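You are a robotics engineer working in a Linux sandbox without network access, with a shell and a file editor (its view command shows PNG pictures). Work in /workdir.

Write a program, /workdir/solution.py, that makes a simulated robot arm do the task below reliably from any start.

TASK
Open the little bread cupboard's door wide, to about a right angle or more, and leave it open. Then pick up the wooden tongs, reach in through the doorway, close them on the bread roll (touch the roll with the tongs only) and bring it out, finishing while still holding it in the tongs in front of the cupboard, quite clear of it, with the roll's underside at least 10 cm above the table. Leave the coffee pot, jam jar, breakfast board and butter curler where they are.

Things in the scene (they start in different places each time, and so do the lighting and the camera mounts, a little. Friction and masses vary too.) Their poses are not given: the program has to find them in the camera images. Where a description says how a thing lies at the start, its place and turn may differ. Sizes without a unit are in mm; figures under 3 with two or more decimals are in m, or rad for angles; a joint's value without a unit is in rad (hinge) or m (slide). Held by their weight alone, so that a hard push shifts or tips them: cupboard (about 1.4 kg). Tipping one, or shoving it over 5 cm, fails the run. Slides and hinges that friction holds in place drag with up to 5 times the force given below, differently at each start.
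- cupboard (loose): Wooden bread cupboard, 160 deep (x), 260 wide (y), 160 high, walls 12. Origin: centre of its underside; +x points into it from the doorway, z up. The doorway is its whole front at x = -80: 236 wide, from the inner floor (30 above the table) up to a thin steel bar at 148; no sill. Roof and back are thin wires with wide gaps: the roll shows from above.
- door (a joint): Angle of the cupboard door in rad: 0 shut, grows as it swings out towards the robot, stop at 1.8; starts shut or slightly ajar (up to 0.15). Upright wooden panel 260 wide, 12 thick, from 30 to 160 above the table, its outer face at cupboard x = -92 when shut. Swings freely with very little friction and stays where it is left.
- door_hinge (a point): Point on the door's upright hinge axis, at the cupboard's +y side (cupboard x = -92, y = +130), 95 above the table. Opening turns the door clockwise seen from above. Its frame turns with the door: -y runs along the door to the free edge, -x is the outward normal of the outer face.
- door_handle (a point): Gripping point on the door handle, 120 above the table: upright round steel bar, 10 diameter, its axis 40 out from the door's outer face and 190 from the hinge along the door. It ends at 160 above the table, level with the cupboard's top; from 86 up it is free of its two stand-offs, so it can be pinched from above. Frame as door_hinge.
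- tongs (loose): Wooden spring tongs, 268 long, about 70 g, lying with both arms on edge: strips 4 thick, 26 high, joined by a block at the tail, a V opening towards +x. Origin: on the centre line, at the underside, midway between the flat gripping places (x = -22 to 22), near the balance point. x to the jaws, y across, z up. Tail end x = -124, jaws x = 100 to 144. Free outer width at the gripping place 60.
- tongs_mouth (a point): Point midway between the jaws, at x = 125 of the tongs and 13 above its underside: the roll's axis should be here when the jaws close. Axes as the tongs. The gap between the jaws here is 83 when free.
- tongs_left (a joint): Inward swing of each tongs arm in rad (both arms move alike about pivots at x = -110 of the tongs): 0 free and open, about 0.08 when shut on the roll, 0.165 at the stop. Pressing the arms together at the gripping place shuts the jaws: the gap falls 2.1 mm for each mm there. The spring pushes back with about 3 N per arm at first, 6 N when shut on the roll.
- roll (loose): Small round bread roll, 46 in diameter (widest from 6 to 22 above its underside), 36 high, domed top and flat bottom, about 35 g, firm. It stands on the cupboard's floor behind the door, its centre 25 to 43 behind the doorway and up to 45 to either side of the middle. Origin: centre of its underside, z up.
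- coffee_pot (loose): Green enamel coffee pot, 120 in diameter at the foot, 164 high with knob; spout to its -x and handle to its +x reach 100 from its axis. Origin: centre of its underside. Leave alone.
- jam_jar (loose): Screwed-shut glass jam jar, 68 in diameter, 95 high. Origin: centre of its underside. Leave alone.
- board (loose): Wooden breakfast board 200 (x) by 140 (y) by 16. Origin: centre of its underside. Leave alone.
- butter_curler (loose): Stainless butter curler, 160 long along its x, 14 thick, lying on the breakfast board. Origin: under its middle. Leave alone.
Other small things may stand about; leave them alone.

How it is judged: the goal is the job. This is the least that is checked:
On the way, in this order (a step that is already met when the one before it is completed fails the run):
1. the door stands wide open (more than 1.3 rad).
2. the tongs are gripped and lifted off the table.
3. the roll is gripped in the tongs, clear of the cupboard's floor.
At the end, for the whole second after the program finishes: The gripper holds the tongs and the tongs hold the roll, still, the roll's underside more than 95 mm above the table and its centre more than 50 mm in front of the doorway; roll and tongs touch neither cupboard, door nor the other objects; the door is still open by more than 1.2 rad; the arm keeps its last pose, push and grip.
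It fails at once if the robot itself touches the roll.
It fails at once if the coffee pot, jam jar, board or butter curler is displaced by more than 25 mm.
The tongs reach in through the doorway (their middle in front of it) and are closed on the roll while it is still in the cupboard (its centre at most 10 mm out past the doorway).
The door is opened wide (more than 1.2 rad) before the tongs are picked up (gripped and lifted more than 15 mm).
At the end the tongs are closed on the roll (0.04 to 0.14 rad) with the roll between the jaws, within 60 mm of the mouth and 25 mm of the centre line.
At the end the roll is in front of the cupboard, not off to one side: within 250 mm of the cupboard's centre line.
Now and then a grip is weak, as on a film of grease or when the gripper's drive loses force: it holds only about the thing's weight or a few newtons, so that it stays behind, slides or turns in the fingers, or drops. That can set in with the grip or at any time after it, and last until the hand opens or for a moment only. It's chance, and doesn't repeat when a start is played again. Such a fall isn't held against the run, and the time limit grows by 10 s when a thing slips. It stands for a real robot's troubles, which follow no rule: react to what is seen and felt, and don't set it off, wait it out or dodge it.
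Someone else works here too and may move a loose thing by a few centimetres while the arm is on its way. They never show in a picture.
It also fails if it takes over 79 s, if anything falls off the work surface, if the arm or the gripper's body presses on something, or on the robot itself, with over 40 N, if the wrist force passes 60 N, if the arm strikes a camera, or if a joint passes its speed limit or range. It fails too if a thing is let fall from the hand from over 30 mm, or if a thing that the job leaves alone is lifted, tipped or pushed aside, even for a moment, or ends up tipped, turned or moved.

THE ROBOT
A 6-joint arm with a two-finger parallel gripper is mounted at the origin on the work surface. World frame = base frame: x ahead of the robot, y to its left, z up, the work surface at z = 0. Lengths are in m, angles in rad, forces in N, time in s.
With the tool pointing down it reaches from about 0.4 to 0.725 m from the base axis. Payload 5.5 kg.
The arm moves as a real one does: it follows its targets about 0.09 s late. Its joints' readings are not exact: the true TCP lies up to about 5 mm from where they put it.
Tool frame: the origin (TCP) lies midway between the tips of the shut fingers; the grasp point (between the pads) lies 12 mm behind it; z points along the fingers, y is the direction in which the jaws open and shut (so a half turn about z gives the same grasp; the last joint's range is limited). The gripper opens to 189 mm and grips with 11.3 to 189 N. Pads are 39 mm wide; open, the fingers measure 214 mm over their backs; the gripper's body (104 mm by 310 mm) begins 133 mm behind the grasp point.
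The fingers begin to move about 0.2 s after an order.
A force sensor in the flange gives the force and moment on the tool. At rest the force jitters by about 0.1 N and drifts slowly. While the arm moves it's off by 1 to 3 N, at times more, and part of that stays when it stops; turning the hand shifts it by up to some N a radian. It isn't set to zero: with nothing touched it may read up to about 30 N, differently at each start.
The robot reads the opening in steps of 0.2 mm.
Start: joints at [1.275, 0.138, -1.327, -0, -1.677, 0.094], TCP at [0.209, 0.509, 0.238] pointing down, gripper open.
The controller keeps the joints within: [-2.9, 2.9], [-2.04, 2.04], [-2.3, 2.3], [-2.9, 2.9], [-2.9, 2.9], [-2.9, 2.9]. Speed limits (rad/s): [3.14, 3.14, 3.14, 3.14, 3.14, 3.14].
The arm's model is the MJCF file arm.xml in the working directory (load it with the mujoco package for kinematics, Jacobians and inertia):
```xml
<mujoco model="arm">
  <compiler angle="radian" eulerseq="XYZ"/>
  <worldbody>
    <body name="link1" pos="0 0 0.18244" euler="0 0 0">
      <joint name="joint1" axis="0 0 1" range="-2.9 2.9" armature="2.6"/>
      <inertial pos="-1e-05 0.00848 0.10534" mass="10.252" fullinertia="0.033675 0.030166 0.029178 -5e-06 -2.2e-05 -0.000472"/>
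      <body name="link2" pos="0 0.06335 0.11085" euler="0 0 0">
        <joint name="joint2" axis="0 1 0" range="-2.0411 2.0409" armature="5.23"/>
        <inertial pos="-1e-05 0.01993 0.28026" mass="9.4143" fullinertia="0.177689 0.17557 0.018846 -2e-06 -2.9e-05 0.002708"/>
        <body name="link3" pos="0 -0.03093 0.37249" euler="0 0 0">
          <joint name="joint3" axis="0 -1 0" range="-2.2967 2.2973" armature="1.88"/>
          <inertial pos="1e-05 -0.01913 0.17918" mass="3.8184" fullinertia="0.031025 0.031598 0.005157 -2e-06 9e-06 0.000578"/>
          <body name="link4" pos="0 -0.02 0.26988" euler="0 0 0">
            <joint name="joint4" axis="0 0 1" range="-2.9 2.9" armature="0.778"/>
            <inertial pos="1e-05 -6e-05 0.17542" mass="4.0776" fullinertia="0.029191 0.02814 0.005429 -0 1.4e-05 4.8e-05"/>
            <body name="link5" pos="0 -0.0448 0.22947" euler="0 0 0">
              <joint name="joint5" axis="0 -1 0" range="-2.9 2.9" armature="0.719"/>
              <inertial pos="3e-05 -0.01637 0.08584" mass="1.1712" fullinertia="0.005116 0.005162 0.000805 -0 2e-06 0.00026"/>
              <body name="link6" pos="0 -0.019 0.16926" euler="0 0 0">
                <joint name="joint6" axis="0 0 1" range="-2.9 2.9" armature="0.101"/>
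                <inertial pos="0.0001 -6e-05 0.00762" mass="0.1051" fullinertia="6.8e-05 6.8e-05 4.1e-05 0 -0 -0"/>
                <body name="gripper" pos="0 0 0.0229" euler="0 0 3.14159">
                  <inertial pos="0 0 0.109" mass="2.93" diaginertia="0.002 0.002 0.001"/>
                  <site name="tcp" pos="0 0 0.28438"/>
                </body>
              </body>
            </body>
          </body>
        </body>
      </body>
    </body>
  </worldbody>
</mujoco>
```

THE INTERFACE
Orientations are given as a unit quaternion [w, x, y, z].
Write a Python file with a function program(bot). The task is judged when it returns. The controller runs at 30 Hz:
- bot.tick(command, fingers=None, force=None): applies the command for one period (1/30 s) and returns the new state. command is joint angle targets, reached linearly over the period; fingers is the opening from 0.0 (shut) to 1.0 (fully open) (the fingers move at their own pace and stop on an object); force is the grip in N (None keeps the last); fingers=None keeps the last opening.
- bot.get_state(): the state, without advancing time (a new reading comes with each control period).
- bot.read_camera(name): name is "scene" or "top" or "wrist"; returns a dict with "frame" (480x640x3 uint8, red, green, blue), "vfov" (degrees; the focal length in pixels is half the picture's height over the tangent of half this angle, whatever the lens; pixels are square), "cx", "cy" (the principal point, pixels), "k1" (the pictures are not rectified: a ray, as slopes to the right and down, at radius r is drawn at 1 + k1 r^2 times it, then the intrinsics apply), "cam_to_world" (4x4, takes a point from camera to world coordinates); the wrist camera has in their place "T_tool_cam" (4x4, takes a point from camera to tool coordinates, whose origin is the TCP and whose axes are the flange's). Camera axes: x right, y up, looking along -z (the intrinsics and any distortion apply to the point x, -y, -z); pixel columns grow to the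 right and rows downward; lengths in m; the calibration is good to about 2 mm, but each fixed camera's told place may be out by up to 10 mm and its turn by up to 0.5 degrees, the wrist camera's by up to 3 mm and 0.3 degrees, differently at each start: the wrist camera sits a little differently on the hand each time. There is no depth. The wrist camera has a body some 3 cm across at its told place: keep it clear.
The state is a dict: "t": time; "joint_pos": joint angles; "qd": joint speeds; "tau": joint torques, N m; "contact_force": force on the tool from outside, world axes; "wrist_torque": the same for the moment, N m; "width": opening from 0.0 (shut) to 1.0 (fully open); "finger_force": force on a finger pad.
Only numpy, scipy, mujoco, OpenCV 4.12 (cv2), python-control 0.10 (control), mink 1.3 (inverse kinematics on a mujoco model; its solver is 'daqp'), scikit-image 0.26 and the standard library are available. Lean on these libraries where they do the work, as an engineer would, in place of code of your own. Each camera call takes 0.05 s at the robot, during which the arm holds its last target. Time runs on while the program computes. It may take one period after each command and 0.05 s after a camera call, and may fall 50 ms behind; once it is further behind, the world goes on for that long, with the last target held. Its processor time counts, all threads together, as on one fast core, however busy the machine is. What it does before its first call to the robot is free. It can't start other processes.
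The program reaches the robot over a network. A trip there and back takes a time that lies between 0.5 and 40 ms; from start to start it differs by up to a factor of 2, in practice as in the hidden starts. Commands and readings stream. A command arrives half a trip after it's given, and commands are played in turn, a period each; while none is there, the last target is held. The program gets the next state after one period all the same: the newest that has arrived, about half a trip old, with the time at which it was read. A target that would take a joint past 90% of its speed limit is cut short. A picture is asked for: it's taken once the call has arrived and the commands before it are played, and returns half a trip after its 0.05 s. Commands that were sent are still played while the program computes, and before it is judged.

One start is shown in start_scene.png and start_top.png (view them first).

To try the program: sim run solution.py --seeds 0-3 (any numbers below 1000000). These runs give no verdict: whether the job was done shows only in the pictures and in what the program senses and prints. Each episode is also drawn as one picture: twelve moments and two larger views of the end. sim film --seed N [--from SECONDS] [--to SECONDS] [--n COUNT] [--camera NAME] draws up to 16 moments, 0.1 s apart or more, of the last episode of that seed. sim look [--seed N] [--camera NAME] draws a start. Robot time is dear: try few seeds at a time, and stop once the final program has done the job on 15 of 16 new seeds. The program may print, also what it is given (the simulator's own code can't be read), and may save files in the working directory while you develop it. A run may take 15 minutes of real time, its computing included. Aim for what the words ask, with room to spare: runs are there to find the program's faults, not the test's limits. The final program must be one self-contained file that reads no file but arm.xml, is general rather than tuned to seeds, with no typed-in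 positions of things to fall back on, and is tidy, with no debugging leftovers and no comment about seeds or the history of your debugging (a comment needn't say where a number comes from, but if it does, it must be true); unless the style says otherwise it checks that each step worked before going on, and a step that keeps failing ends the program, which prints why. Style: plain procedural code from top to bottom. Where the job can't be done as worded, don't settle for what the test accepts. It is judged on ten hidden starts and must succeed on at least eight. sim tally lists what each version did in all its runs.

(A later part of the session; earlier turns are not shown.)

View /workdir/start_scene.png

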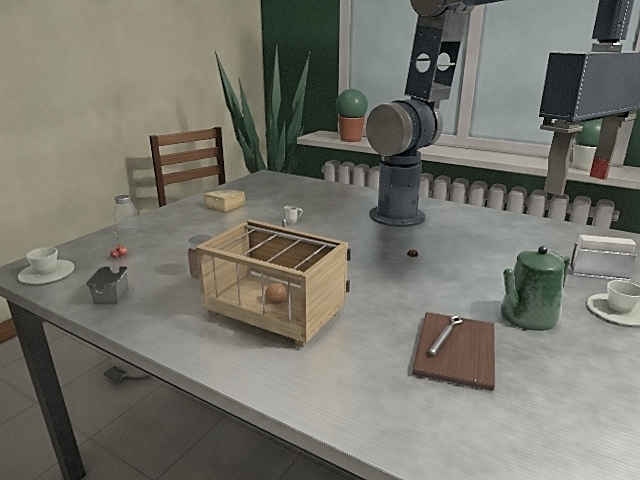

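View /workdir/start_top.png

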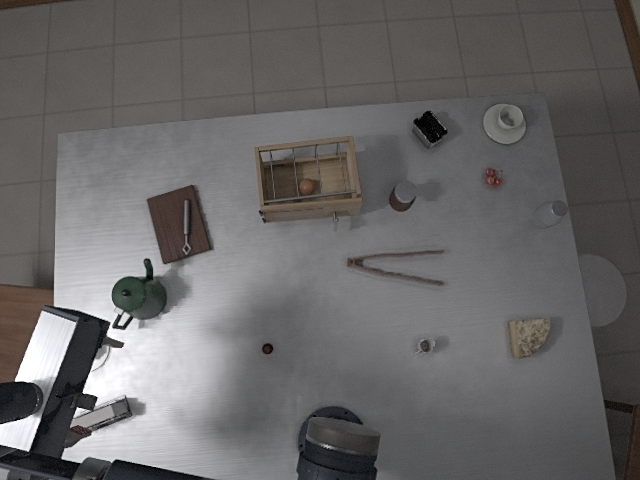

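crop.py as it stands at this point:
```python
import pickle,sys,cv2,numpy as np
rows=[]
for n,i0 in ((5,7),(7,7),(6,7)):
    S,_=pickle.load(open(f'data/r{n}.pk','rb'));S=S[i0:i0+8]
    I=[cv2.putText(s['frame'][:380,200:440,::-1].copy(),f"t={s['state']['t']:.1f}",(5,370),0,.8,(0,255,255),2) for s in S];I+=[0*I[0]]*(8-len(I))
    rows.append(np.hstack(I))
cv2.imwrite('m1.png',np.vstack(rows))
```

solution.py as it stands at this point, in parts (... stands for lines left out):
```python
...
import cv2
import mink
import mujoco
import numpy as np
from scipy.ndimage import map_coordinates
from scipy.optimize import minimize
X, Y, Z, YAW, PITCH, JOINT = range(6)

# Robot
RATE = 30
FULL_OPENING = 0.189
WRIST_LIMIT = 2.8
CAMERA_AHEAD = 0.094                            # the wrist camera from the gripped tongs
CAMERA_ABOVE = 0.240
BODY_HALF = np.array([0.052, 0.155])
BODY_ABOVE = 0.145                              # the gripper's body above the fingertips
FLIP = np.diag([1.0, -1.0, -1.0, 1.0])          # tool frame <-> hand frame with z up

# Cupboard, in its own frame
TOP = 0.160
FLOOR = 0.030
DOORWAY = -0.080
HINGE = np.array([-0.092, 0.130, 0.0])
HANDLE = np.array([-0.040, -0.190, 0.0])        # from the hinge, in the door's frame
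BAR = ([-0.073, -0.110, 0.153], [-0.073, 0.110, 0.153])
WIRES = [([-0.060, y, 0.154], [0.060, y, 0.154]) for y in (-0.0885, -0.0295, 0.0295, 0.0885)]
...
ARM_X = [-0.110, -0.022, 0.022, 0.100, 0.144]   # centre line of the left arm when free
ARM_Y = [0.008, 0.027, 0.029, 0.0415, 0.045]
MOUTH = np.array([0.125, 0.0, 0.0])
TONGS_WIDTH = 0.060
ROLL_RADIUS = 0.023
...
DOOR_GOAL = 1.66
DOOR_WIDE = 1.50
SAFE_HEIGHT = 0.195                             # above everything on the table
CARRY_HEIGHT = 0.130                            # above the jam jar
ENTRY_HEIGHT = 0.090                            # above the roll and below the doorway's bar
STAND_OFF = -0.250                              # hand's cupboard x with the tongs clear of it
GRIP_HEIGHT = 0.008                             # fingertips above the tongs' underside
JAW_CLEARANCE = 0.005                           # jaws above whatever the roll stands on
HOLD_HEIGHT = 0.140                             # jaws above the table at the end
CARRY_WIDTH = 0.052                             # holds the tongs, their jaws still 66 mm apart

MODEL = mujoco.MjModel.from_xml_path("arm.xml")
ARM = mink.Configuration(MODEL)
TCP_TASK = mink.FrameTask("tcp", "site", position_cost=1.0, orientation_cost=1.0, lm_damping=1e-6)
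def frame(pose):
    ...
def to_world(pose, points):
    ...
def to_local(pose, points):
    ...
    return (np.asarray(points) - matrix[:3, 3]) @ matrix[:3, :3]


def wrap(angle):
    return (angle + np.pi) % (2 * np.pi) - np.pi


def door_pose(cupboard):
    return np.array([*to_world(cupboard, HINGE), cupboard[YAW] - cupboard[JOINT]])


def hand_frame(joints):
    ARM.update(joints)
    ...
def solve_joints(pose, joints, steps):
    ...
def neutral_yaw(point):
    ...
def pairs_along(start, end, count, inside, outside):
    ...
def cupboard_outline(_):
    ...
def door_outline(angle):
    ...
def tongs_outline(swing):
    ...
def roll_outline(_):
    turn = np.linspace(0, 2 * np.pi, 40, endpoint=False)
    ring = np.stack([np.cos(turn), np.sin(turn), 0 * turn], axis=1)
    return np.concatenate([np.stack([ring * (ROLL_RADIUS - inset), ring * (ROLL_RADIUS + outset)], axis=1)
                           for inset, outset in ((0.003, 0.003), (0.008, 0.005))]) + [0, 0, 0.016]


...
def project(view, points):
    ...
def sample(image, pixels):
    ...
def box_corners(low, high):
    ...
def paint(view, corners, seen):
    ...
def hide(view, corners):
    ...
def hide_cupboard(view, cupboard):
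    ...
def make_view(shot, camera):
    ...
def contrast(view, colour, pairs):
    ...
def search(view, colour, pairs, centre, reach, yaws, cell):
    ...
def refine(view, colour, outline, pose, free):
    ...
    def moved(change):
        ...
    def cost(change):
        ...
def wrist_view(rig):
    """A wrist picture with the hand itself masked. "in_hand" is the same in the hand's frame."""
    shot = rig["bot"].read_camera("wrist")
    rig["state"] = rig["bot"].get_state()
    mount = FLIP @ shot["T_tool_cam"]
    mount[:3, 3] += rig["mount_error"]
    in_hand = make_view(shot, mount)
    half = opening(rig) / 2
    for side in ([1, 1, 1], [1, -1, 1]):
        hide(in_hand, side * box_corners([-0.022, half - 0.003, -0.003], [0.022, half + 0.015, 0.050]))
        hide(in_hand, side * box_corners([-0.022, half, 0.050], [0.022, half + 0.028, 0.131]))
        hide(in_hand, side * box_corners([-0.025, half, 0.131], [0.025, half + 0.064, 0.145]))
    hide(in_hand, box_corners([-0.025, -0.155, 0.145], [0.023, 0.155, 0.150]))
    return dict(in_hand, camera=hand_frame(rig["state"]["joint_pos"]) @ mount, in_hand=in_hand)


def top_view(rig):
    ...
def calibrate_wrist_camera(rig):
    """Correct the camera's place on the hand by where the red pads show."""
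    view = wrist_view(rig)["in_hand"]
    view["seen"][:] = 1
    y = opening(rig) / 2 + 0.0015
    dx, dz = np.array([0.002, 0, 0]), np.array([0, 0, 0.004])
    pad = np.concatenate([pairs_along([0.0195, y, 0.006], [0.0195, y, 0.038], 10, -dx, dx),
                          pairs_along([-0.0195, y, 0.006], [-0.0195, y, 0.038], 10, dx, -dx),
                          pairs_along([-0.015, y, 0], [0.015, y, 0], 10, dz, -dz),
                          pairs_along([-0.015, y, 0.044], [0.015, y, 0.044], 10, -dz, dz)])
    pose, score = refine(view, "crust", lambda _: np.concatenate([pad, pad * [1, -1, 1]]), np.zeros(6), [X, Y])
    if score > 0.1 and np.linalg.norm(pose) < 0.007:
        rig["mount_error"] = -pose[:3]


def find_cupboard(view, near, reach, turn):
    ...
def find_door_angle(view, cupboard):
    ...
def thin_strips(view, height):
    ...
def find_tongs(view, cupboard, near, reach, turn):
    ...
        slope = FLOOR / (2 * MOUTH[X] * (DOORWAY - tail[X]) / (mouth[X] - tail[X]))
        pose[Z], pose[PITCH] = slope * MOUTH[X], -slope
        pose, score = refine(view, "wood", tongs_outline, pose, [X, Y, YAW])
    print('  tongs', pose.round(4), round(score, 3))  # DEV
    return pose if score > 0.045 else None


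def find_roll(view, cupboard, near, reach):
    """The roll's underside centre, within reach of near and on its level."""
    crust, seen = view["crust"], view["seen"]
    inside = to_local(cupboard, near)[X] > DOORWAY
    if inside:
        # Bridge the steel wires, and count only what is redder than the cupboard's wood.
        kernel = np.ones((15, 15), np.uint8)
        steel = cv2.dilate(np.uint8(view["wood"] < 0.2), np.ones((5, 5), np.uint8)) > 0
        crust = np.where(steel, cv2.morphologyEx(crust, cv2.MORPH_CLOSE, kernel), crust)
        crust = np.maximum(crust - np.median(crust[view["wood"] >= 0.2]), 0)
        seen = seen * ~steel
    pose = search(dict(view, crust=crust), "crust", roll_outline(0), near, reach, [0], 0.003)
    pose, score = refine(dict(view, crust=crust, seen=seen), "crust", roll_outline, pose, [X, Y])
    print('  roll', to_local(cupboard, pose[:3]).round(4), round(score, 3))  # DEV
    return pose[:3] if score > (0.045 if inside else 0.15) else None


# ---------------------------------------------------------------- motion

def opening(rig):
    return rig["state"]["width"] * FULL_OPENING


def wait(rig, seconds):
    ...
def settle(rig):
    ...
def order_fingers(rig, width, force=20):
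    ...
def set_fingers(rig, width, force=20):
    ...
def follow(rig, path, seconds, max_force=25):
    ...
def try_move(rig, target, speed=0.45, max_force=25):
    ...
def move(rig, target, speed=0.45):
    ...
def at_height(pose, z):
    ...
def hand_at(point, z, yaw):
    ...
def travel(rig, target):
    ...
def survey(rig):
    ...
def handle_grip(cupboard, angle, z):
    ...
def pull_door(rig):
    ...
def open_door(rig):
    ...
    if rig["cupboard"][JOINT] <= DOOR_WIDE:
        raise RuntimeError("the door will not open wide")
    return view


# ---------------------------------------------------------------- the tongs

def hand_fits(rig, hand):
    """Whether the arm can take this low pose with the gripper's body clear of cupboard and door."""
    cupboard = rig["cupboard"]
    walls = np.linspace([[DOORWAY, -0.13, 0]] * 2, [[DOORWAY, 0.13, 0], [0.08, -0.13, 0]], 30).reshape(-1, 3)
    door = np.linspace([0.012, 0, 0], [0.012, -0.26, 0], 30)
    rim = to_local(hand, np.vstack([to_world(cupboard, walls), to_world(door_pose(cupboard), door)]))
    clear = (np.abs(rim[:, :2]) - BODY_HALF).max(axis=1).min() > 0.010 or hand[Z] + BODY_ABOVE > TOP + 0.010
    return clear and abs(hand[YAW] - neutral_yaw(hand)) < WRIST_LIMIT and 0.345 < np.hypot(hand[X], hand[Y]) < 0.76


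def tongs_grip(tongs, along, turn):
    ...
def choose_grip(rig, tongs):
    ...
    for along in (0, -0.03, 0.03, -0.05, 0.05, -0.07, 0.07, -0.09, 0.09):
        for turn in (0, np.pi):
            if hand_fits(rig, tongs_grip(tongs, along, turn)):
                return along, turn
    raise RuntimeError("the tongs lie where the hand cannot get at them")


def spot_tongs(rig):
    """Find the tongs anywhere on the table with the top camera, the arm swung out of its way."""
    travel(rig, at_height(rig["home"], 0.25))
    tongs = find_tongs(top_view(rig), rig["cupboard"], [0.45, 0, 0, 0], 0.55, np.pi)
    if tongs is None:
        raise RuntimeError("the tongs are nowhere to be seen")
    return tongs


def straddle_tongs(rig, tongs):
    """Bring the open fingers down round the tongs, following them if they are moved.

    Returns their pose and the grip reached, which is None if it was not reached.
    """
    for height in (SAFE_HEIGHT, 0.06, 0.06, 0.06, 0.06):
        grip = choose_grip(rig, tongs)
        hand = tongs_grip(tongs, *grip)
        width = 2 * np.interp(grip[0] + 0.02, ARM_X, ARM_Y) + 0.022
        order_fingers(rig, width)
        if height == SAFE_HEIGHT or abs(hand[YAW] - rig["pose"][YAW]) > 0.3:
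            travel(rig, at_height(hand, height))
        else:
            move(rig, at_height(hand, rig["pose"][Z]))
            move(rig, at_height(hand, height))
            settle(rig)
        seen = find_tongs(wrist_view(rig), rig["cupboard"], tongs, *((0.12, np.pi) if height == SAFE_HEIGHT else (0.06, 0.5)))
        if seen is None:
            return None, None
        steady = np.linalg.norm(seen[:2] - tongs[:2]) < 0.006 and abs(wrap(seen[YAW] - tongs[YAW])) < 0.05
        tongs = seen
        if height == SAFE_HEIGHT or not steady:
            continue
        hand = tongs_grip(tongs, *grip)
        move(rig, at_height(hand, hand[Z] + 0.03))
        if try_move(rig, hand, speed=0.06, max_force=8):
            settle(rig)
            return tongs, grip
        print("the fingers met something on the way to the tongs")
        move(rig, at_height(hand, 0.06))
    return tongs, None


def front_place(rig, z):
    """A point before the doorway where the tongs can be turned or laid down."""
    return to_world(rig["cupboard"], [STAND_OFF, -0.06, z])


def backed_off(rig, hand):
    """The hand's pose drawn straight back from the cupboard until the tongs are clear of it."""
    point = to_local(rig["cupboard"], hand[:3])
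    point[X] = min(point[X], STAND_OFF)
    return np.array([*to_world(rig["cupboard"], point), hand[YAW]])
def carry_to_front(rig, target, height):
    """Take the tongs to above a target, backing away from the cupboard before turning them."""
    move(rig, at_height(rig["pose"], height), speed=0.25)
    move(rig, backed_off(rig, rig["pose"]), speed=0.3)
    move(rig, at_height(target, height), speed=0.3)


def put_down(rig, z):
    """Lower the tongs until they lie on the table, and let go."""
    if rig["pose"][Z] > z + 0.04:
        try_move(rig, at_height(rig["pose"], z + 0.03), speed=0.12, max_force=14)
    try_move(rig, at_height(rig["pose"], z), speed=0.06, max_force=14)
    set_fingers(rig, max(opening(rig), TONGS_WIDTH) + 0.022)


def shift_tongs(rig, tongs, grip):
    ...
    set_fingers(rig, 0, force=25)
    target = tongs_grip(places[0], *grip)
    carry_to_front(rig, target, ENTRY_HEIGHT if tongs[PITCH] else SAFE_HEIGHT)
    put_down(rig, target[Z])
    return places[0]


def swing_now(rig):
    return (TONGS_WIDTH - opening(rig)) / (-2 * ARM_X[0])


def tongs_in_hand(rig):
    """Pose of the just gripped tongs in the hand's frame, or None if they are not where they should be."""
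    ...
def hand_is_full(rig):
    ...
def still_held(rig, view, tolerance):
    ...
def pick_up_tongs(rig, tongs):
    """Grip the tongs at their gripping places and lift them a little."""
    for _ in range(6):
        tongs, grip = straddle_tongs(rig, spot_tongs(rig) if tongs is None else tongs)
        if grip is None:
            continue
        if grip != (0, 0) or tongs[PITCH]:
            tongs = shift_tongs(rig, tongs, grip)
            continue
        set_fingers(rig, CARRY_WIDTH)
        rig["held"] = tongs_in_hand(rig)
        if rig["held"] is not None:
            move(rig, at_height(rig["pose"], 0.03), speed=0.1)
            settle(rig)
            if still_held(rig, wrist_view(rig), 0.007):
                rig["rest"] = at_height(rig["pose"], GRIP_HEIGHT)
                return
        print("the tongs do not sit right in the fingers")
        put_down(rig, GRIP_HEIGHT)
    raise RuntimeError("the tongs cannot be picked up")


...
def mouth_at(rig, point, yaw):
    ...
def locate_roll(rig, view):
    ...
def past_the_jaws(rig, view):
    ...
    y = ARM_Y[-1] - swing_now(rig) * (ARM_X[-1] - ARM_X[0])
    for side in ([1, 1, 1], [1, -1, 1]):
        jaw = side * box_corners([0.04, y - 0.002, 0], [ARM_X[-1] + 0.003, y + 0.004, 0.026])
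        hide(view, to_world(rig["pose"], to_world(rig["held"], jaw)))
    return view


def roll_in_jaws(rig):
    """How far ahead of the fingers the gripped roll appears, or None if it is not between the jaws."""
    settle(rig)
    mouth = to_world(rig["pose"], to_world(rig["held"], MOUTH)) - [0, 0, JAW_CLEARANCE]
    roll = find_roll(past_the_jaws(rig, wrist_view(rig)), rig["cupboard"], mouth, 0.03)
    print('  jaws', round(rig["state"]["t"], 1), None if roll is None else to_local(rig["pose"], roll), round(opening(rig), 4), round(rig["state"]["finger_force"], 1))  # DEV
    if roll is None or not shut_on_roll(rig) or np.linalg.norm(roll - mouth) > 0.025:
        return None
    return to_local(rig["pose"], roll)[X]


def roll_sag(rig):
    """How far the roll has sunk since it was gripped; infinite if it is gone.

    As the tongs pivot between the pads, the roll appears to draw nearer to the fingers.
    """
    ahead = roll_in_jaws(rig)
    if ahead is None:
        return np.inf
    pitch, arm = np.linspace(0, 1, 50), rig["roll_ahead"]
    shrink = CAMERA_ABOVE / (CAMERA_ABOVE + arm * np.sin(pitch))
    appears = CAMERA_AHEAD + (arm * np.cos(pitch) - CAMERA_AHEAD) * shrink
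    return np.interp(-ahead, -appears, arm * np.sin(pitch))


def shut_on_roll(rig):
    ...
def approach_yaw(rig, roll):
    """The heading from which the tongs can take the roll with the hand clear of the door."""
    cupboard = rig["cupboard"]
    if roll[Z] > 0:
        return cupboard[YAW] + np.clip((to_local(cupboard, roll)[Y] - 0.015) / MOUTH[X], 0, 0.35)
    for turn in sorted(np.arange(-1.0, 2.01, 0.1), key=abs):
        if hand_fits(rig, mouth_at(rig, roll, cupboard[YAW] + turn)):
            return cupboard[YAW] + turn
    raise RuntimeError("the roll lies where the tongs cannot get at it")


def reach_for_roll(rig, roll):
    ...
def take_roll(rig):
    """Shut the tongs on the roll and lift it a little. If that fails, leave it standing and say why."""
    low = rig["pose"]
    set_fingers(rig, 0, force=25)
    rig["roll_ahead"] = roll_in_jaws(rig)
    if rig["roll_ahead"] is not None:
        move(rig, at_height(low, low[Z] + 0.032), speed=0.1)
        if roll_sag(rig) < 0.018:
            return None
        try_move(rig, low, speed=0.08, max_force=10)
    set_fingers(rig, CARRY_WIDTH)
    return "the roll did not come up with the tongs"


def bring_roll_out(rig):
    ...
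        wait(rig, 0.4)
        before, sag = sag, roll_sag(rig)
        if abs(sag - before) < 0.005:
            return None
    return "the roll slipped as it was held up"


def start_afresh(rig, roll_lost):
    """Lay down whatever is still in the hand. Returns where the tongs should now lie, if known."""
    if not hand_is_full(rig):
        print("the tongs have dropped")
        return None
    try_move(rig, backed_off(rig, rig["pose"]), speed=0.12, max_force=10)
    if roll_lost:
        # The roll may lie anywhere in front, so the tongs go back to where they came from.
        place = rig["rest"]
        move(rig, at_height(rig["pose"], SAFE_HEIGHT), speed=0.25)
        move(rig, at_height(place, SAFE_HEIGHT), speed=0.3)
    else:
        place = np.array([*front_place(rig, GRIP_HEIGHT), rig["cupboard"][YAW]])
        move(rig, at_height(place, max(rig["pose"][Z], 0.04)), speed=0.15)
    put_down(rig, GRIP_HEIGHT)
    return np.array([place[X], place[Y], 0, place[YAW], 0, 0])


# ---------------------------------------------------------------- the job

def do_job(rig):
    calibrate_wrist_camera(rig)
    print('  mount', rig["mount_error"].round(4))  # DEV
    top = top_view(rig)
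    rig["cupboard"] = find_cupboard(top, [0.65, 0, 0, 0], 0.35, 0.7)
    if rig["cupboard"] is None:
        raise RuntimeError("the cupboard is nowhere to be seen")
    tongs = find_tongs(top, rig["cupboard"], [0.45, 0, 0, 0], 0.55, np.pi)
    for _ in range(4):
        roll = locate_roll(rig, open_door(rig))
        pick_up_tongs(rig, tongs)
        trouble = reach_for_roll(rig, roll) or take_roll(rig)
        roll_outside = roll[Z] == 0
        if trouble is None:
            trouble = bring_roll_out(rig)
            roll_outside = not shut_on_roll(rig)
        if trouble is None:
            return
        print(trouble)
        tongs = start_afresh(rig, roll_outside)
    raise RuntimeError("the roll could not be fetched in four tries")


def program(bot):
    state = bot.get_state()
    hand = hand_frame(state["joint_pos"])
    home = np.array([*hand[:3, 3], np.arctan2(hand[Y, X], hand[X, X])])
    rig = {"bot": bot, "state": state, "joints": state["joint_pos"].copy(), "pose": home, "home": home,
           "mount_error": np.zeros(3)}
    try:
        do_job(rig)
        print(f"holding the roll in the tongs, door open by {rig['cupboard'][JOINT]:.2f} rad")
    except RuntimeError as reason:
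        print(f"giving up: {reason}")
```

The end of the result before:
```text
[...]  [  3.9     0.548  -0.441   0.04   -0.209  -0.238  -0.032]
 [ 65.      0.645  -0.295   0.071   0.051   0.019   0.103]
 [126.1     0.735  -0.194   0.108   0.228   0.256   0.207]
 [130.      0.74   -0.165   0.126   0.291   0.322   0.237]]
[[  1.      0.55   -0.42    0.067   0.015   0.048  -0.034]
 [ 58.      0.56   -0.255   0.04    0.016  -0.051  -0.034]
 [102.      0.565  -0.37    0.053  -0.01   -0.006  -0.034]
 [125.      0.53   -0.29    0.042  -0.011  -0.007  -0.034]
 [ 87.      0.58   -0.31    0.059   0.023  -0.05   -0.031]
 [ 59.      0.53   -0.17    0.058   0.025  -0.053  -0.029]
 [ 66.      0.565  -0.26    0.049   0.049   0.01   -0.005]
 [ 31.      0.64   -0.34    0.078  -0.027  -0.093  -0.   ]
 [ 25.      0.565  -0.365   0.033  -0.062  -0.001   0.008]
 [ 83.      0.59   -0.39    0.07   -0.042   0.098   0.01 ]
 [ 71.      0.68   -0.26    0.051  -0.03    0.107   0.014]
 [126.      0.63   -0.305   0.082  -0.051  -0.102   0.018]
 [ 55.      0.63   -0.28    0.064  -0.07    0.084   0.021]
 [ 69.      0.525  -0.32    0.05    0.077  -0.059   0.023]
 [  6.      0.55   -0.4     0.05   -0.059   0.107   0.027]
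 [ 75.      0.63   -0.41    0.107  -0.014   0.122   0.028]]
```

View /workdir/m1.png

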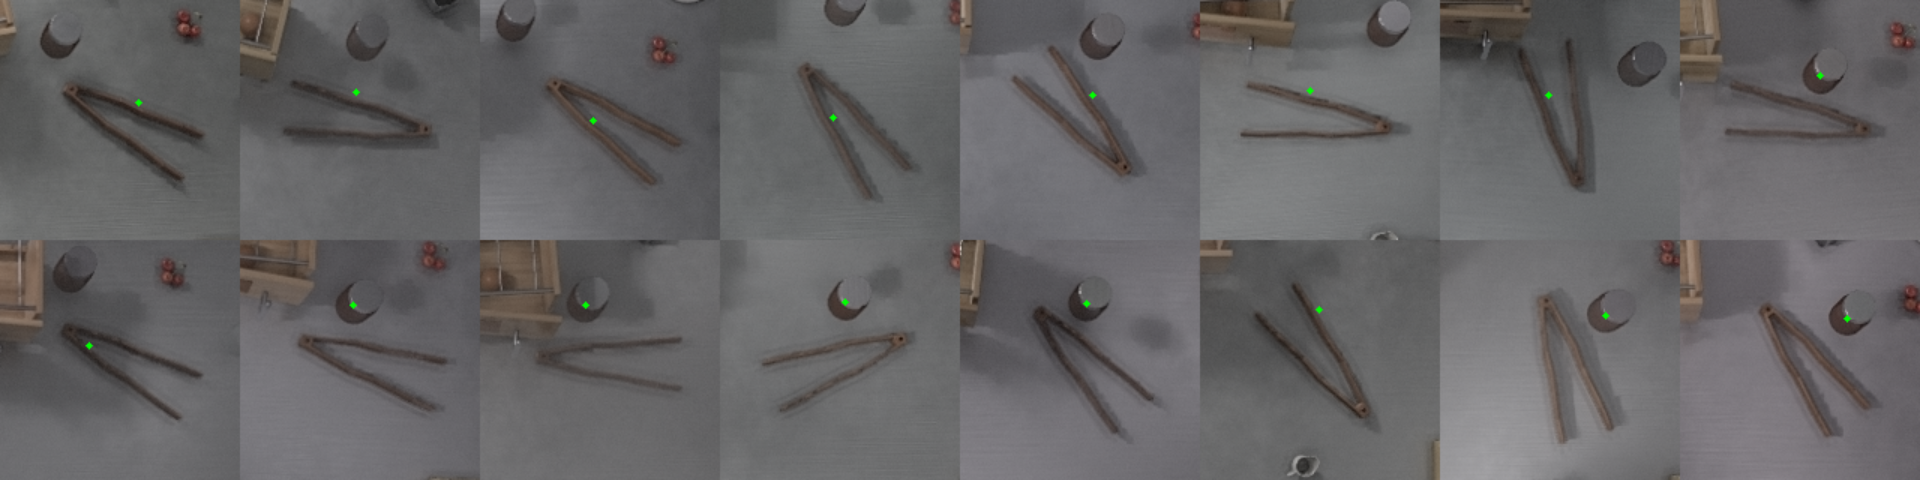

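```bash
cd /workdir; python - <<'E'
s=open('solution.py').read()
def rep(a,b):
    global s
    assert s.count(a)==1,(s.count(a),a);s=s.replace(a,b)
rep('def find_roll(','''def find_jar(view, cupboard, tongs):
    """The jam jar, if it stands near the tongs: a crescent of jam between its foot and its lid."""
    view = dict(view, seen=view["seen"].copy())
    hide_cupboard(view, cupboard)
    hide(view, to_world(tongs, [[x, side * (y + 0.005), z] for x, y in zip([-0.128, *ARM_X[1:]], ARM_Y)
                                for side in (1, -1) for z in (0, 0.026)]))
    axis = np.arange(-0.17, 0.17, 0.005)
    places = tongs[:3] * [1, 1, 0] + np.stack(np.meshgrid(axis, axis, 0), axis=-1).reshape(-1, 1, 3)
    towards = view["camera"][:3, 3] - places
    turn = np.arctan2(towards[..., Y], towards[..., X]) + np.linspace(-1.1, 1.1, 12)
    ring = np.stack([np.cos(turn), np.sin(turn), 0 * turn], axis=-1)
    jam = view["crust"] * view["seen"]
    foot_in, foot_out, lid_out, lid_in = (sample(jam, project(view, places + ring * radius + [0, 0, z]))
                                          for radius, z in ((0.028, 0.005), (0.039, 0.005), (0.039, 0.085), (0.029, 0.085)))
    scores = np.minimum((foot_in - foot_out).mean(axis=1), (lid_out - lid_in).mean(axis=1))
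    print('  jar', to_local(tongs, places[scores.argmax(), 0]).round(3), round(scores.max(), 3))  # DEV
    return places[scores.argmax(), 0] if scores.max() > 0.1 else None


def find_roll(''')
open('solution.py','w').write(s)
E
cat > t6.py <<'E'
import pickle,types,sys
src=open('solution.py').read().replace('np.zeros(6), [X, Y])','np.zeros(6), [X, Y, Z]);rig["pad"]=pose')
exec(src); P=print; print=lambda *a:L.append(a);L=[];ims=[]
np.set_printoptions(precision=4,suppress=True,linewidth=150)
for n in sys.argv[1:]:
    S,_=pickle.load(open(f'data/r{n}.pk','rb'));cur=[S[0]]
    rig={'bot':types.SimpleNamespace(read_camera=lambda n:cur[0],get_state=lambda:cur[0]['state']),'mount_error':np.zeros(3)}
    calibrate_wrist_camera(rig);zs=[];done=0;zt=[]
    for s in S[2:]:
        if s['name']!='wrist':continue
        cur[0]=s;v=wrist_view(rig);w=opening(rig);H=hand_frame(s['state']['joint_pos']);rig['pose']=np.array([*H[:3,3],np.arctan2(H[1,0],H[0,0])])
        if w>.18:
            cup=find_cupboard(v,[*to_world(rig['pose'],[.1,0,0])[:2],0,rig['pose'][3]],.07,.3);cup[5]=find_door_angle(v,cup);zs.append(refine(v,'wood',cupboard_outline,cup,[X,Y,Z,YAW])[0][2])
        elif w>.065 and abs(H[2,3]-.195)<.005 and not done:
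            done=1;g=find_tongs(v,cup,rig['pose'],.12,np.pi);import time;t=time.time();j=find_jar(v,cup,g);jl=L[-1],time.time()-t;im=s['frame'].copy()
            if j is not None: cv2.polylines(im,[project(v,j+[[.034*np.cos(a),.034*np.sin(a),.095] for a in np.arange(0,6.3,.2)]).astype('i4')],True,(0,255,0))
            ims.append(im)
        elif w>.065 and abs(H[2,3]-.06)<.005:
            g=find_tongs(v,cup,rig['pose'],.12,.5)
            if g is not None: zt.append(refine(thin_strips(v,.013),'wood',tongs_outline,g,[X,Y,Z,YAW])[0][2])
    P(n,'pad',rig['pad'][:3]*1e3,'cup z',np.array(zs)*1e3,'tongs z',np.array(zt)*1e3,jl)
ims+=[0*im]*(-len(ims)%4);cv2.imwrite('m1.png',cv2.resize(np.vstack([np.hstack(ims[i:i+4]) for i in range(0,len(ims),4)])[...,::-1],None,fx=.7,fy=.7,interpolation=cv2.INTER_AREA))
E
python t6.py 4 5 6 7 8 9 10 11
```

View /workdir/m1.png

```text
4 pad [-0.9519 -1.3198  4.3072] cup z [-3.9988 -3.7477] tongs z [-1.6271] (('  jar', array([0.081, 0.215, 0.   ]), np.float32(0.005)), 0.026541948318481445)
5 pad [ 0.4017 -1.0437  6.9404] cup z [0.2899 1.0524] tongs z [9.6126] (('  jar', array([0.037, 0.162, 0.   ]), np.float32(0.068)), 0.025292396545410156)
6 pad [ 0.9158 -1.4021  3.2434] cup z [-5.2322 -6.1873] tongs z [3.6402] (('  jar', array([ 0.076, -0.12 ,  0.   ]), np.float32(0.103)), 0.02514171600341797)
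7 pad [-1.6388 -1.8446  5.5926] cup z [-7.0767 -6.3063 -6.7436] tongs z [-3.4598 -0.6719] (('  jar', array([0.088, 0.161, 0.   ]), np.float32(0.103)), 0.02846550941467285)
8 pad [-1.017  -0.8089  4.8298] cup z [-5.0898 -4.8228] tongs z [ 2.6045 -0.2849] (('  jar', array([-0.028, -0.175,  0.   ]), np.float32(0.122)), 0.026506900787353516)
9 pad [ 0.4747 -0.7889  3.8191] cup z [-3.499  -2.9126] tongs z [6.428] (('  jar', array([0.066, 0.132, 0.   ]), np.float32(0.099)), 0.03372764587402344)
10 pad [ 0.9606 -0.0977  3.9058] cup z [-1.7114  1.6396] tongs z [0.     5.4584] (('  jar', array([-0.119, -0.119,  0.   ]), np.float32(0.048)), 0.04203534126281738)
11 pad [-1.1376 -0.0053  6.2762] cup z [-6.8514 -6.4103] tongs z [2.489] (('  jar', array([-0.196, -0.072,  0.   ]), np.float32(0.005)), 0.03669095039367676)
```

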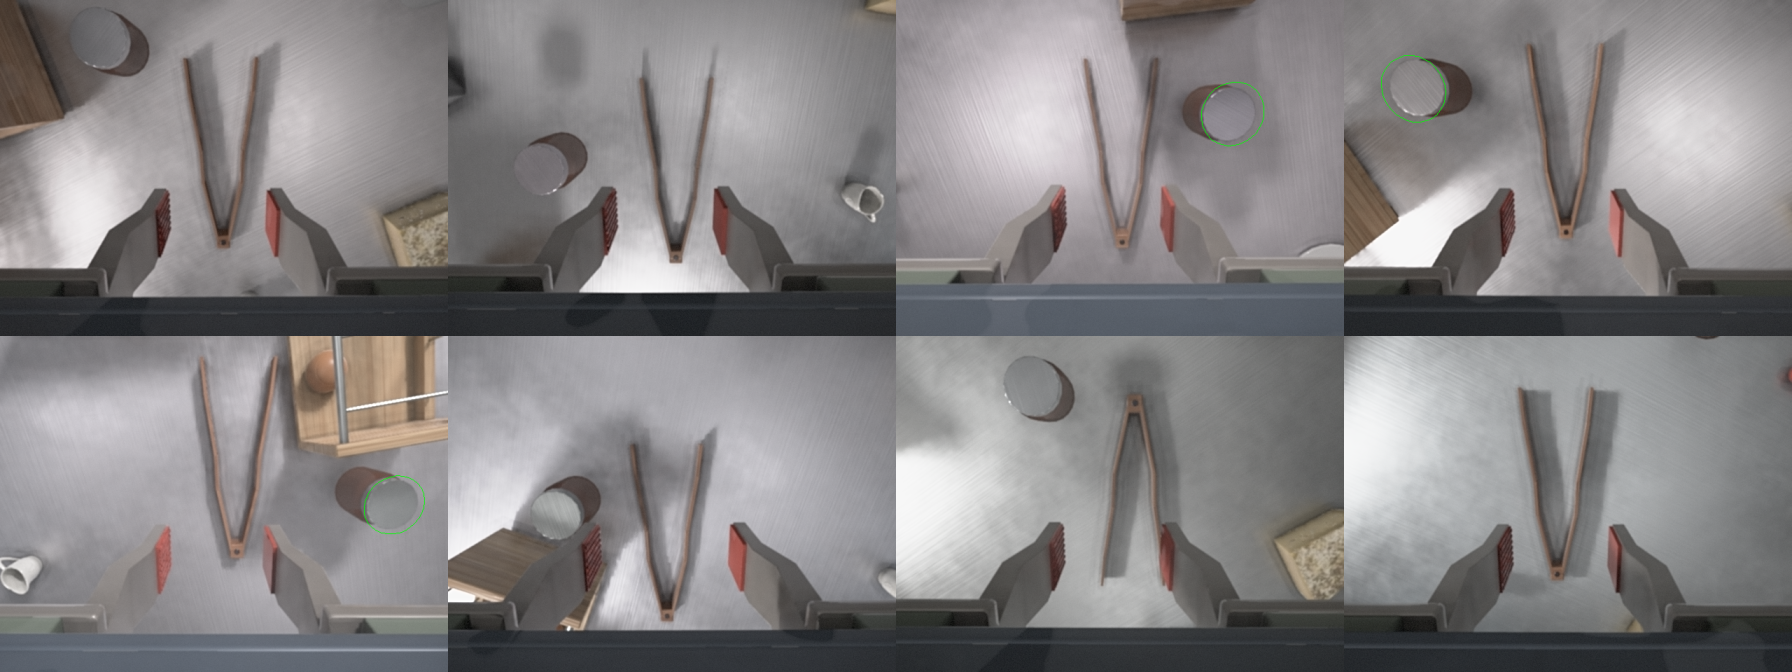

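```bash
cd /workdir; cat > t7.py <<'E'
import pickle,types,sys
exec(open('solution.py').read()); P=print; print=lambda *a:L.append(a);L=[]
np.set_printoptions(precision=1,suppress=True,linewidth=150)
_refine=refine
def refine(v,c,*a):
    global last
    last=v;return _refine(v,c,*a)
rows=[]
for n in sys.argv[1:]:
    S,_=pickle.load(open(f'data/r{n}.pk','rb'));cur=[S[0]]
    rig={'bot':types.SimpleNamespace(read_camera=lambda n:cur[0],get_state=lambda:cur[0]['state']),'mount_error':np.zeros(3)}
    calibrate_wrist_camera(rig);out=[]
    for s in S[2:]:
        if s['name']!='wrist':continue
        cur[0]=s;v=wrist_view(rig);w=opening(rig);H=hand_frame(s['state']['joint_pos']);rig['pose']=np.array([*H[:3,3],np.arctan2(H[1,0],H[0,0])])
        if w>.18: cup=find_cupboard(v,[*to_world(rig['pose'],[.1,0,0])[:2],0,rig['pose'][3]],.07,.3)
        if abs(w-.052)<.001 and H[2,3]<.012: rig['held']=tongs_in_hand(rig)
        if abs(w-.0425)<.002:
            m=to_world(rig['pose'],to_world(rig['held'],MOUTH))-[0,0,.005]
            r=find_roll(past_the_jaws(rig,v),cup,m,.03);out.append((to_local([*m,rig['pose'][3]],r)[:2]*1000 if r is not None else None,float(L[-1][2])))
            if m[2]<.07 and to_local(cup,m)[0]>-.08:
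                g=cv2.cvtColor(np.uint8(np.clip(last['crust']*800,0,255)),8);g[last['seen']==0,2]=120;im=s['frame'].copy()
                if r is not None:
                  for p in project(v,r+roll_outline(0)[:40].mean(1)): cv2.circle(g,p.astype(int),1,(0,255,0),-1)
                rows.append(np.vstack([im[:160,240:400],g[:160,240:400]]))
    P(n,*[f'{a} {b:.2f}' for a,b in out])
rows+=[0*rows[0]]*(-len(rows)%8);cv2.imwrite('m1.png',cv2.resize(np.vstack([np.hstack(rows[i:i+8]) for i in range(0,len(rows),8)])[...,::-1],None,fx=1.4,fy=1.4))
E
python t7.py 4 5 6 7 8 10 11
```

View /workdir/m1.png

```text
4 [-0.3  0. ] 0.09 [-0.4 -0.5] 0.09 [ 0.2 -0.9] 0.25 [ 0.4 -0.9] 0.26
5 [-0.5 -0.1] 0.12 [0.8 0.1] 0.26 [0.9 0.2] 0.28 [0.9 0.2] 0.28
6 [-0.  -1.2] 0.08 [ 0.3 -1.1] 0.21 [0.2 0.6] 0.24 [0.1 0.6] 0.24
7 [0.4 0.9] 0.08 [0.5 0.4] 0.27 [0.6 0.5] 0.28 [0.6 0.5] 0.28
8 [0.2 1.6] 0.10 [-0.5  1.5] 0.10 [ 0.6 -0.4] 0.20 [ 1. -0.] 0.24 [ 1.1 -0. ] 0.24
10 [-0.9 -3.9] 0.07 [-2.8  3.9] 0.06 [0.7 0. ] 0.25 [1.2 0.3] 0.27 [1.3 0.3] 0.27
11 [-0.2 -0.4] 0.11 [-0.9  1.1] 0.11 [-0.4  0.9] 0.28 [ 0.2 -0.2] 0.29 [ 0.1 -0.2] 0.29
```

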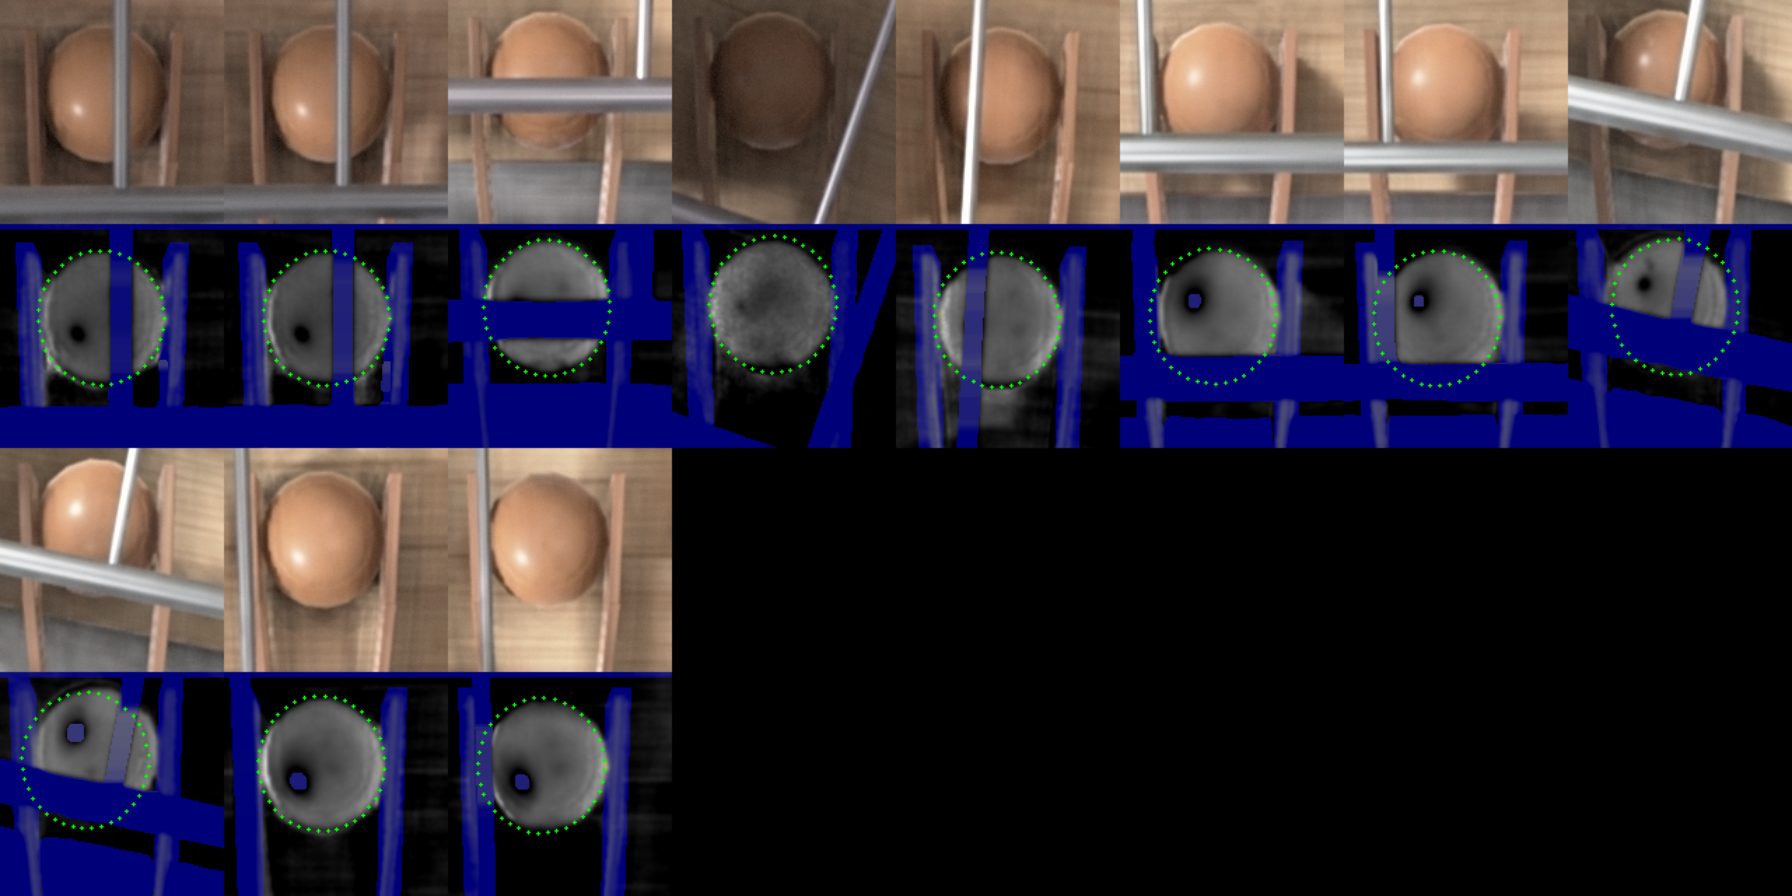

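```bash
cd /workdir; python - <<'E'
s=open('solution.py').read()
def rep(a,b):
    global s
    assert s.count(a)==1,(s.count(a),a);s=s.replace(a,b)
def between(a,b,t):
    global s
    i=s.index(a);j=s.index(b,i);s=s[:i]+t+s[j:]
between('    jam = view["crust"]','    scores = np.minimum(','''    jam = view["wood"] * view["seen"]
    probes = ((0.026, 0.005), (0.037, 0.005), (0.037, 0.090), (0.027, 0.090))
    foot_in, foot_out, lid_out, lid_in = (sample(jam, project(view, places + ring * radius + [0, 0, z]))
                                          for radius, z in probes)
''')
rep('scores.max() > 0.1 else','scores.max() > 0.06 else')
between('def find_roll(','# ---------------------------------------------------------------- motion','''def against_wood(view):
    """The view with steel bridged and masked, and as crust only what is redder than the cupboard."""
    steel = cv2.dilate(np.uint8(view["wood"] < 0.2), np.ones((5, 5), np.uint8)) > 0
    bridged = cv2.morphologyEx(view["crust"], cv2.MORPH_CLOSE, np.ones((15, 15), np.uint8))
    crust = np.where(steel, bridged, view["crust"]) - np.median(view["crust"][view["wood"] >= 0.2])
    return dict(view, crust=np.maximum(crust, 0), seen=view["seen"] * ~steel)


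def find_roll(view, cupboard, near, reach):
    """The roll's underside centre, within reach of near and on its level."""
    inside = to_local(cupboard, near)[X] > DOORWAY
    bread = against_wood(view) if inside else view
    pose = search(dict(bread, seen=view["seen"]), "crust", roll_outline(0), near, reach, [0], 0.003)
    pose, score = refine(bread, "crust", roll_outline, pose, [X, Y])
    print('  roll', to_local(cupboard, pose[:3]).round(4), round(score, 3))  # DEV
    return pose[:3] if score > (0.045 if inside else 0.15) else None


''')
between('def roll_in_jaws(','def roll_sag','''def roll_in_jaws(rig):
    """How far along the tongs the gripped roll appears, or None if it is not between the jaws."""
    settle(rig)
    view = past_the_jaws(rig, wrist_view(rig))
    along = np.arange(0.080, 0.150, 0.0003)
    centres = to_world(rig["pose"], to_world(rig["held"], along[:, None] * [1, 0, 0] - [0, 0, JAW_CLEARANCE]))
    if to_local(rig["cupboard"], centres[-1])[X] > DOORWAY:
        view = against_wood(view)
    outline = roll_outline(0)
    scores = [contrast(view, "crust", centre + outline) for centre in centres]
    print('  jaws', round(rig["state"]["t"], 1), along[np.argmax(scores)].round(4), round(max(scores), 3), round(opening(rig), 4), round(rig["state"]["finger_force"], 1))  # DEV
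    return along[np.argmax(scores)] if shut_on_roll(rig) and max(scores) > 0.035 else None


''')
rep('if roll_sag(rig) < 0.018','if roll_sag(rig) < 0.02')
between('def hand_fits(','def spot_tongs','''def obstacles(rig):
    """Points along the top edges of the things a low hand might meet."""
    cupboard = rig["cupboard"]
    walls = np.linspace([[DOORWAY, -0.13, TOP]] * 2, [[DOORWAY, 0.13, TOP], [0.08, -0.13, TOP]], 30)
    door = np.linspace([0.012, 0, TOP], [0.012, -0.26, TOP], 30)
    points = [to_world(cupboard, walls.reshape(-1, 3)), to_world(door_pose(cupboard), door)]
    if rig["jar"] is not None:
        points.append(rig["jar"] + circle(0.034) + [0, 0, 0.095])
    if rig["roll"] is not None:
        points.append(rig["roll"] + circle(ROLL_RADIUS + 0.005) + [0, 0, 0.040])
    return np.vstack(points)


def hand_fits(rig, hand, width):
    """Whether the arm can take this low pose, the fingers this far apart, without touching anything."""
    points = to_local(hand, obstacles(rig))
    # Half length, half width and height above the fingertips of fingers, finger slides and body.
    for length, across, height in ((0.020, width / 2 + 0.020, 0), (0.025, width / 2 + 0.062, 0.131),
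                                   (0.052, 0.155, 0.145)):
        under = (np.abs(points[:, :2]) < np.add([length, across], 0.007)).all(axis=1)
        if (points[under, Z] > height - 0.005).any():
            return False
    return abs(hand[YAW] - neutral_yaw(hand)) < WRIST_LIMIT and 0.345 < np.hypot(hand[X], hand[Y]) < 0.76


# A grip on the tongs is (place along them, hand turned by 0 or half a turn, fingertips' height).

def grip_pose(tongs, grip):
    point = to_world(tongs, [grip[0], 0, grip[2]])
    return hand_at(point, point[Z], tongs[YAW] + grip[1])


def grip_opening(grip):
    """Opening at which the pads clear the free tongs."""
    return 2 * np.interp(grip[0] + 0.02, ARM_X, ARM_Y) + 0.019


def grip_fits(rig, tongs, grip):
    return hand_fits(rig, grip_pose(tongs, grip), grip_opening(grip))


def choose_grip(rig, tongs):
    """The proper grip if there is room for it, else the nearest makeshift one."""
    for height in (GRIP_HEIGHT, SHALLOW_HEIGHT):
        for along in (0, -0.03, 0.03, -0.05, 0.05, -0.07, 0.07, -0.09, 0.09):
            for turn in (0, np.pi):
                if grip_fits(rig, tongs, (along, turn, height)):
                    return along, turn, height
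    raise RuntimeError("the tongs lie where the hand cannot get at them")


''')
between('def straddle_tongs(','def front_place','''def straddle_tongs(rig, tongs):
    """Bring the open fingers down round the tongs, following them if they are moved.

    Returns their pose, None if they are not found, and the grip, None if it was not reached.
    """
    order_fingers(rig, grip_opening(PROPER_GRIP))
    turn = 0 if abs(wrap(tongs[YAW] - neutral_yaw(tongs))) < WRIST_LIMIT else np.pi
    travel(rig, hand_at(tongs, SAFE_HEIGHT, tongs[YAW] + turn))
    view = wrist_view(rig)
    tongs = find_tongs(view, rig["cupboard"], tongs, 0.12, np.pi)
    if tongs is None:
        return None, None
    jar = find_jar(view, rig["cupboard"], tongs)
    rig["jar"] = rig["jar"] if jar is None else jar
    for _ in range(4):
        grip = choose_grip(rig, tongs)
        hand = grip_pose(tongs, grip)
        order_fingers(rig, grip_opening(grip))
        if np.linalg.norm(hand[:2] - rig["pose"][:2]) > 0.02 or abs(hand[YAW] - rig["pose"][YAW]) > 0.2:
            travel(rig, at_height(hand, SAFE_HEIGHT))
        move(rig, at_height(hand, hand[Z] + 0.10))
        settle(rig)
        last, tongs = tongs, find_tongs(wrist_view(rig), rig["cupboard"], tongs, 0.06, 0.5)
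        if tongs is None:
            return None, None
        if np.linalg.norm(tongs[:2] - last[:2]) > 0.006 or abs(wrap(tongs[YAW] - last[YAW])) > 0.05:
            continue
        hand = grip_pose(tongs, grip)
        if (try_move(rig, at_height(hand, hand[Z] + 0.03), speed=0.2, max_force=8)
                and try_move(rig, hand, speed=0.06, max_force=6)):
            settle(rig)
            return tongs, grip
        print("the fingers met something on the way to the tongs")
        break
    return tongs, None


''')
between('def put_down(','def swing_now','''def put_down(rig, grip):
    """Lower the tongs until they lie on the table, and let go."""
    z = grip[2]
    if rig["pose"][Z] > z + 0.04:
        try_move(rig, at_height(rig["pose"], z + 0.03), speed=0.2, max_force=14)
    try_move(rig, at_height(rig["pose"], z), speed=0.06, max_force=14)
    set_fingers(rig, grip_opening(grip))
    if hand_is_full(rig):
        set_fingers(rig, grip_opening(grip) + 0.02)


def parking_place(rig, grip, roll_in_tongs=False):
    """A pose before the cupboard in which the tongs can be laid down and gripped properly again."""
    loose = rig["roll"] is not None and not roll_in_tongs
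    for y in (-0.06, -0.10, -0.14):
        for turn in sorted(np.arange(-2.0, 2.01, 0.1), key=abs):
            place = np.array([*to_world(rig["cupboard"], [STAND_OFF, y, 0]), rig["cupboard"][YAW] + turn, 0, 0])
            if loose and (np.abs(to_local(place, rig["roll"])[:2]) < [0.175, 0.08]).all():
                continue
            if grip_fits(rig, place, grip) and grip_fits(rig, place, PROPER_GRIP):
                return place
    raise RuntimeError("there is no room to lay the tongs down")


def shift_tongs(rig, tongs, grip):
    """Carry awkwardly lying tongs to the front in a makeshift grip. Returns where they should now lie."""
    print("laying the tongs down where they can be gripped properly")
    place = parking_place(rig, grip)
    set_fingers(rig, 0, force=25)
    if hand_is_full(rig):
        carry_to_front(rig, grip_pose(place, grip), ENTRY_HEIGHT if tongs[PITCH] else SAFE_HEIGHT)
    if not hand_is_full(rig):
        print("the tongs are not in the hand")
        set_fingers(rig, grip_opening(grip))
        return None
    put_down(rig, grip)
    return place


''')
rep('if grip != (0, 0) or','if grip != PROPER_GRIP or')
s=s.replace('put_down(rig, GRIP_HEIGHT)','put_down(rig, PROPER_GRIP)')
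rep('BODY_HALF = np.array([0.052, 0.155])\n','');between('BODY_ABOVE =','FLIP =','')
rep('JAW_CLEARANCE =','''SHALLOW_HEIGHT = 0.021                          # the same, with the gripper's body above the door
PROPER_GRIP = (0, 0, GRIP_HEIGHT)
JAW_CLEARANCE =''')
rep('''    turn = np.linspace(0, 2 * np.pi, 40, endpoint=False)
    ring = np.stack([np.cos(turn), np.sin(turn), 0 * turn], axis=1)
    return np.concatenate([np.stack([ring * (ROLL_RADIUS - inset), ring * (ROLL_RADIUS + outset)], axis=1)
                           for inset, outset in ((0.003, 0.003), (0.008, 0.005))]) + [0, 0, 0.016]''','''    return np.concatenate([np.stack([circle(ROLL_RADIUS - inset), circle(ROLL_RADIUS + outset)], axis=1)
                           for inset, outset in ((0.003, 0.002), (0.006, 0.004))]) + [0, 0, 0.016]''')
rep('def door_pose(','''def circle(radius):
    turn = np.linspace(0, 2 * np.pi, 40, endpoint=False)
    return radius * np.stack([np.cos(turn), np.sin(turn), 0 * turn], axis=1)


def door_pose(''')
rep('mouth_at(rig, roll, cupboard[YAW] + turn))','mouth_at(rig, roll, cupboard[YAW] + turn), CARRY_WIDTH)')
rep('roll = locate_roll(rig, open_door(rig))','roll = rig["roll"] = locate_roll(rig, open_door(rig))')
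rep('"mount_error": np.zeros(3)}','"mount_error": np.zeros(3), "jar": None, "roll": None}')
between('def start_afresh(','# ---------------------------------------------------------------- the job','''def start_afresh(rig):
    """Lay down whatever is still in the hand. Returns where the tongs should now lie, if known."""
    if not hand_is_full(rig):
        print("the tongs have dropped")
        return None
    try_move(rig, backed_off(rig, rig["pose"]), speed=0.12, max_force=10)
    if rig["roll"] is None and not shut_on_roll(rig):
        # A fallen roll may lie anywhere in front, so the tongs go back to where they came from.
        place, height = rig["rest"], SAFE_HEIGHT
    else:
        place, height = parking_place(rig, PROPER_GRIP), max(rig["pose"][Z], 0.06)
    carry_to_front(rig, grip_pose(place, PROPER_GRIP), height)
    if not hand_is_full(rig):
        print("the tongs have dropped")
        return None
    put_down(rig, PROPER_GRIP)
    return place


''')
rep('def parking_place(rig, grip, roll_in_tongs=False):','def parking_place(rig, grip):')
rep('''    loose = rig["roll"] is not None and not roll_in_tongs
''','''    roll_on_table = rig["roll"] is not None and rig["roll"][Z] == 0
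''')
rep('if loose and','if roll_on_table and')
rep('rig["rest"] = at_height(rig["pose"], GRIP_HEIGHT)','rig["rest"] = tongs')
rep('''        roll_outside = roll[Z] == 0
        if trouble is None:
            trouble = bring_roll_out(rig)
            roll_outside = not shut_on_roll(rig)
''','''        if trouble is None:
            rig["roll"] = None
            trouble = bring_roll_out(rig)
''')
rep('start_afresh(rig, roll_outside)','start_afresh(rig)')
open('solution.py','w').write(s)
E
cat > t7.py <<'E'
import pickle,types,sys
exec(open('solution.py').read()); P=print; print=lambda *a:L.append(a);L=[];settle=lambda r:0
for n in sys.argv[1:]:
    S,_=pickle.load(open(f'data/r{n}.pk','rb'));cur=[S[0]]
    rig={'bot':types.SimpleNamespace(read_camera=lambda n:cur[0],get_state=lambda:cur[0]['state']),'mount_error':np.zeros(3)}
    calibrate_wrist_camera(rig);out=[]
    for s in S[2:]:
        if s['name']!='wrist':continue
        cur[0]=s;v=wrist_view(rig);w=opening(rig);H=hand_frame(s['state']['joint_pos']);rig['pose']=np.array([*H[:3,3],np.arctan2(H[1,0],H[0,0])])
        if w>.18: rig['cupboard']=find_cupboard(v,[*to_world(rig['pose'],[.1,0,0])[:2],0,rig['pose'][3]],.07,.3)
        if abs(w-.052)<.001 and H[2,3]<.012: rig['held']=tongs_in_hand(rig)
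        if abs(w-.0425)<.002: roll_in_jaws(rig);out.append(L[-1][2:4])
    P(n,*[f'{a*1000:.1f} ({b:.2f})' for a,b in out])
E
python t7.py 4 5 6 7 8 10 11; python t6.py 4 5 6 7 8 9 10 11 | sed 's/.*jar//'
```

```text
4 124.4 (0.08) 124.4 (0.08) 125.0 (0.25) 125.0 (0.26)
5 125.6 (0.12) 125.9 (0.25) 125.9 (0.27) 125.9 (0.27)
6 124.7 (0.08) 125.3 (0.21) 125.3 (0.24) 125.3 (0.24)
7 125.0 (0.08) 125.6 (0.26) 125.6 (0.28) 125.6 (0.28)
8 125.6 (0.10) 125.3 (0.10) 125.9 (0.20) 125.9 (0.23) 125.9 (0.23)
10 123.2 (0.08) 123.2 (0.07) 126.2 (0.24) 125.9 (0.26) 125.9 (0.26)
11 124.4 (0.11) 123.8 (0.11) 125.0 (0.28) 125.0 (0.29) 125.0 (0.29)
', array([0.081, 0.215, 0.   ]), np.float32(0.01)), 0.02877664566040039)
', array([0.042, 0.162, 0.   ]), np.float32(0.124)), 0.03339242935180664)
', array([ 0.076, -0.12 ,  0.   ]), np.float32(0.171)), 0.0371401309967041)
', array([0.091, 0.157, 0.   ]), np.float32(0.19)), 0.03236961364746094)
', array([-0.029, -0.17 ,  0.   ]), np.float32(0.175)), 0.028169631958007812)
', array([0.064, 0.123, 0.   ]), np.float32(0.142)), 0.039858341217041016)
', array([-0.122, -0.115,  0.   ]), np.float32(0.092)), 0.04052901268005371)
', array([-0.194, -0.067,  0.   ]), np.float32(0.01)), 0.040222883224487305)
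```

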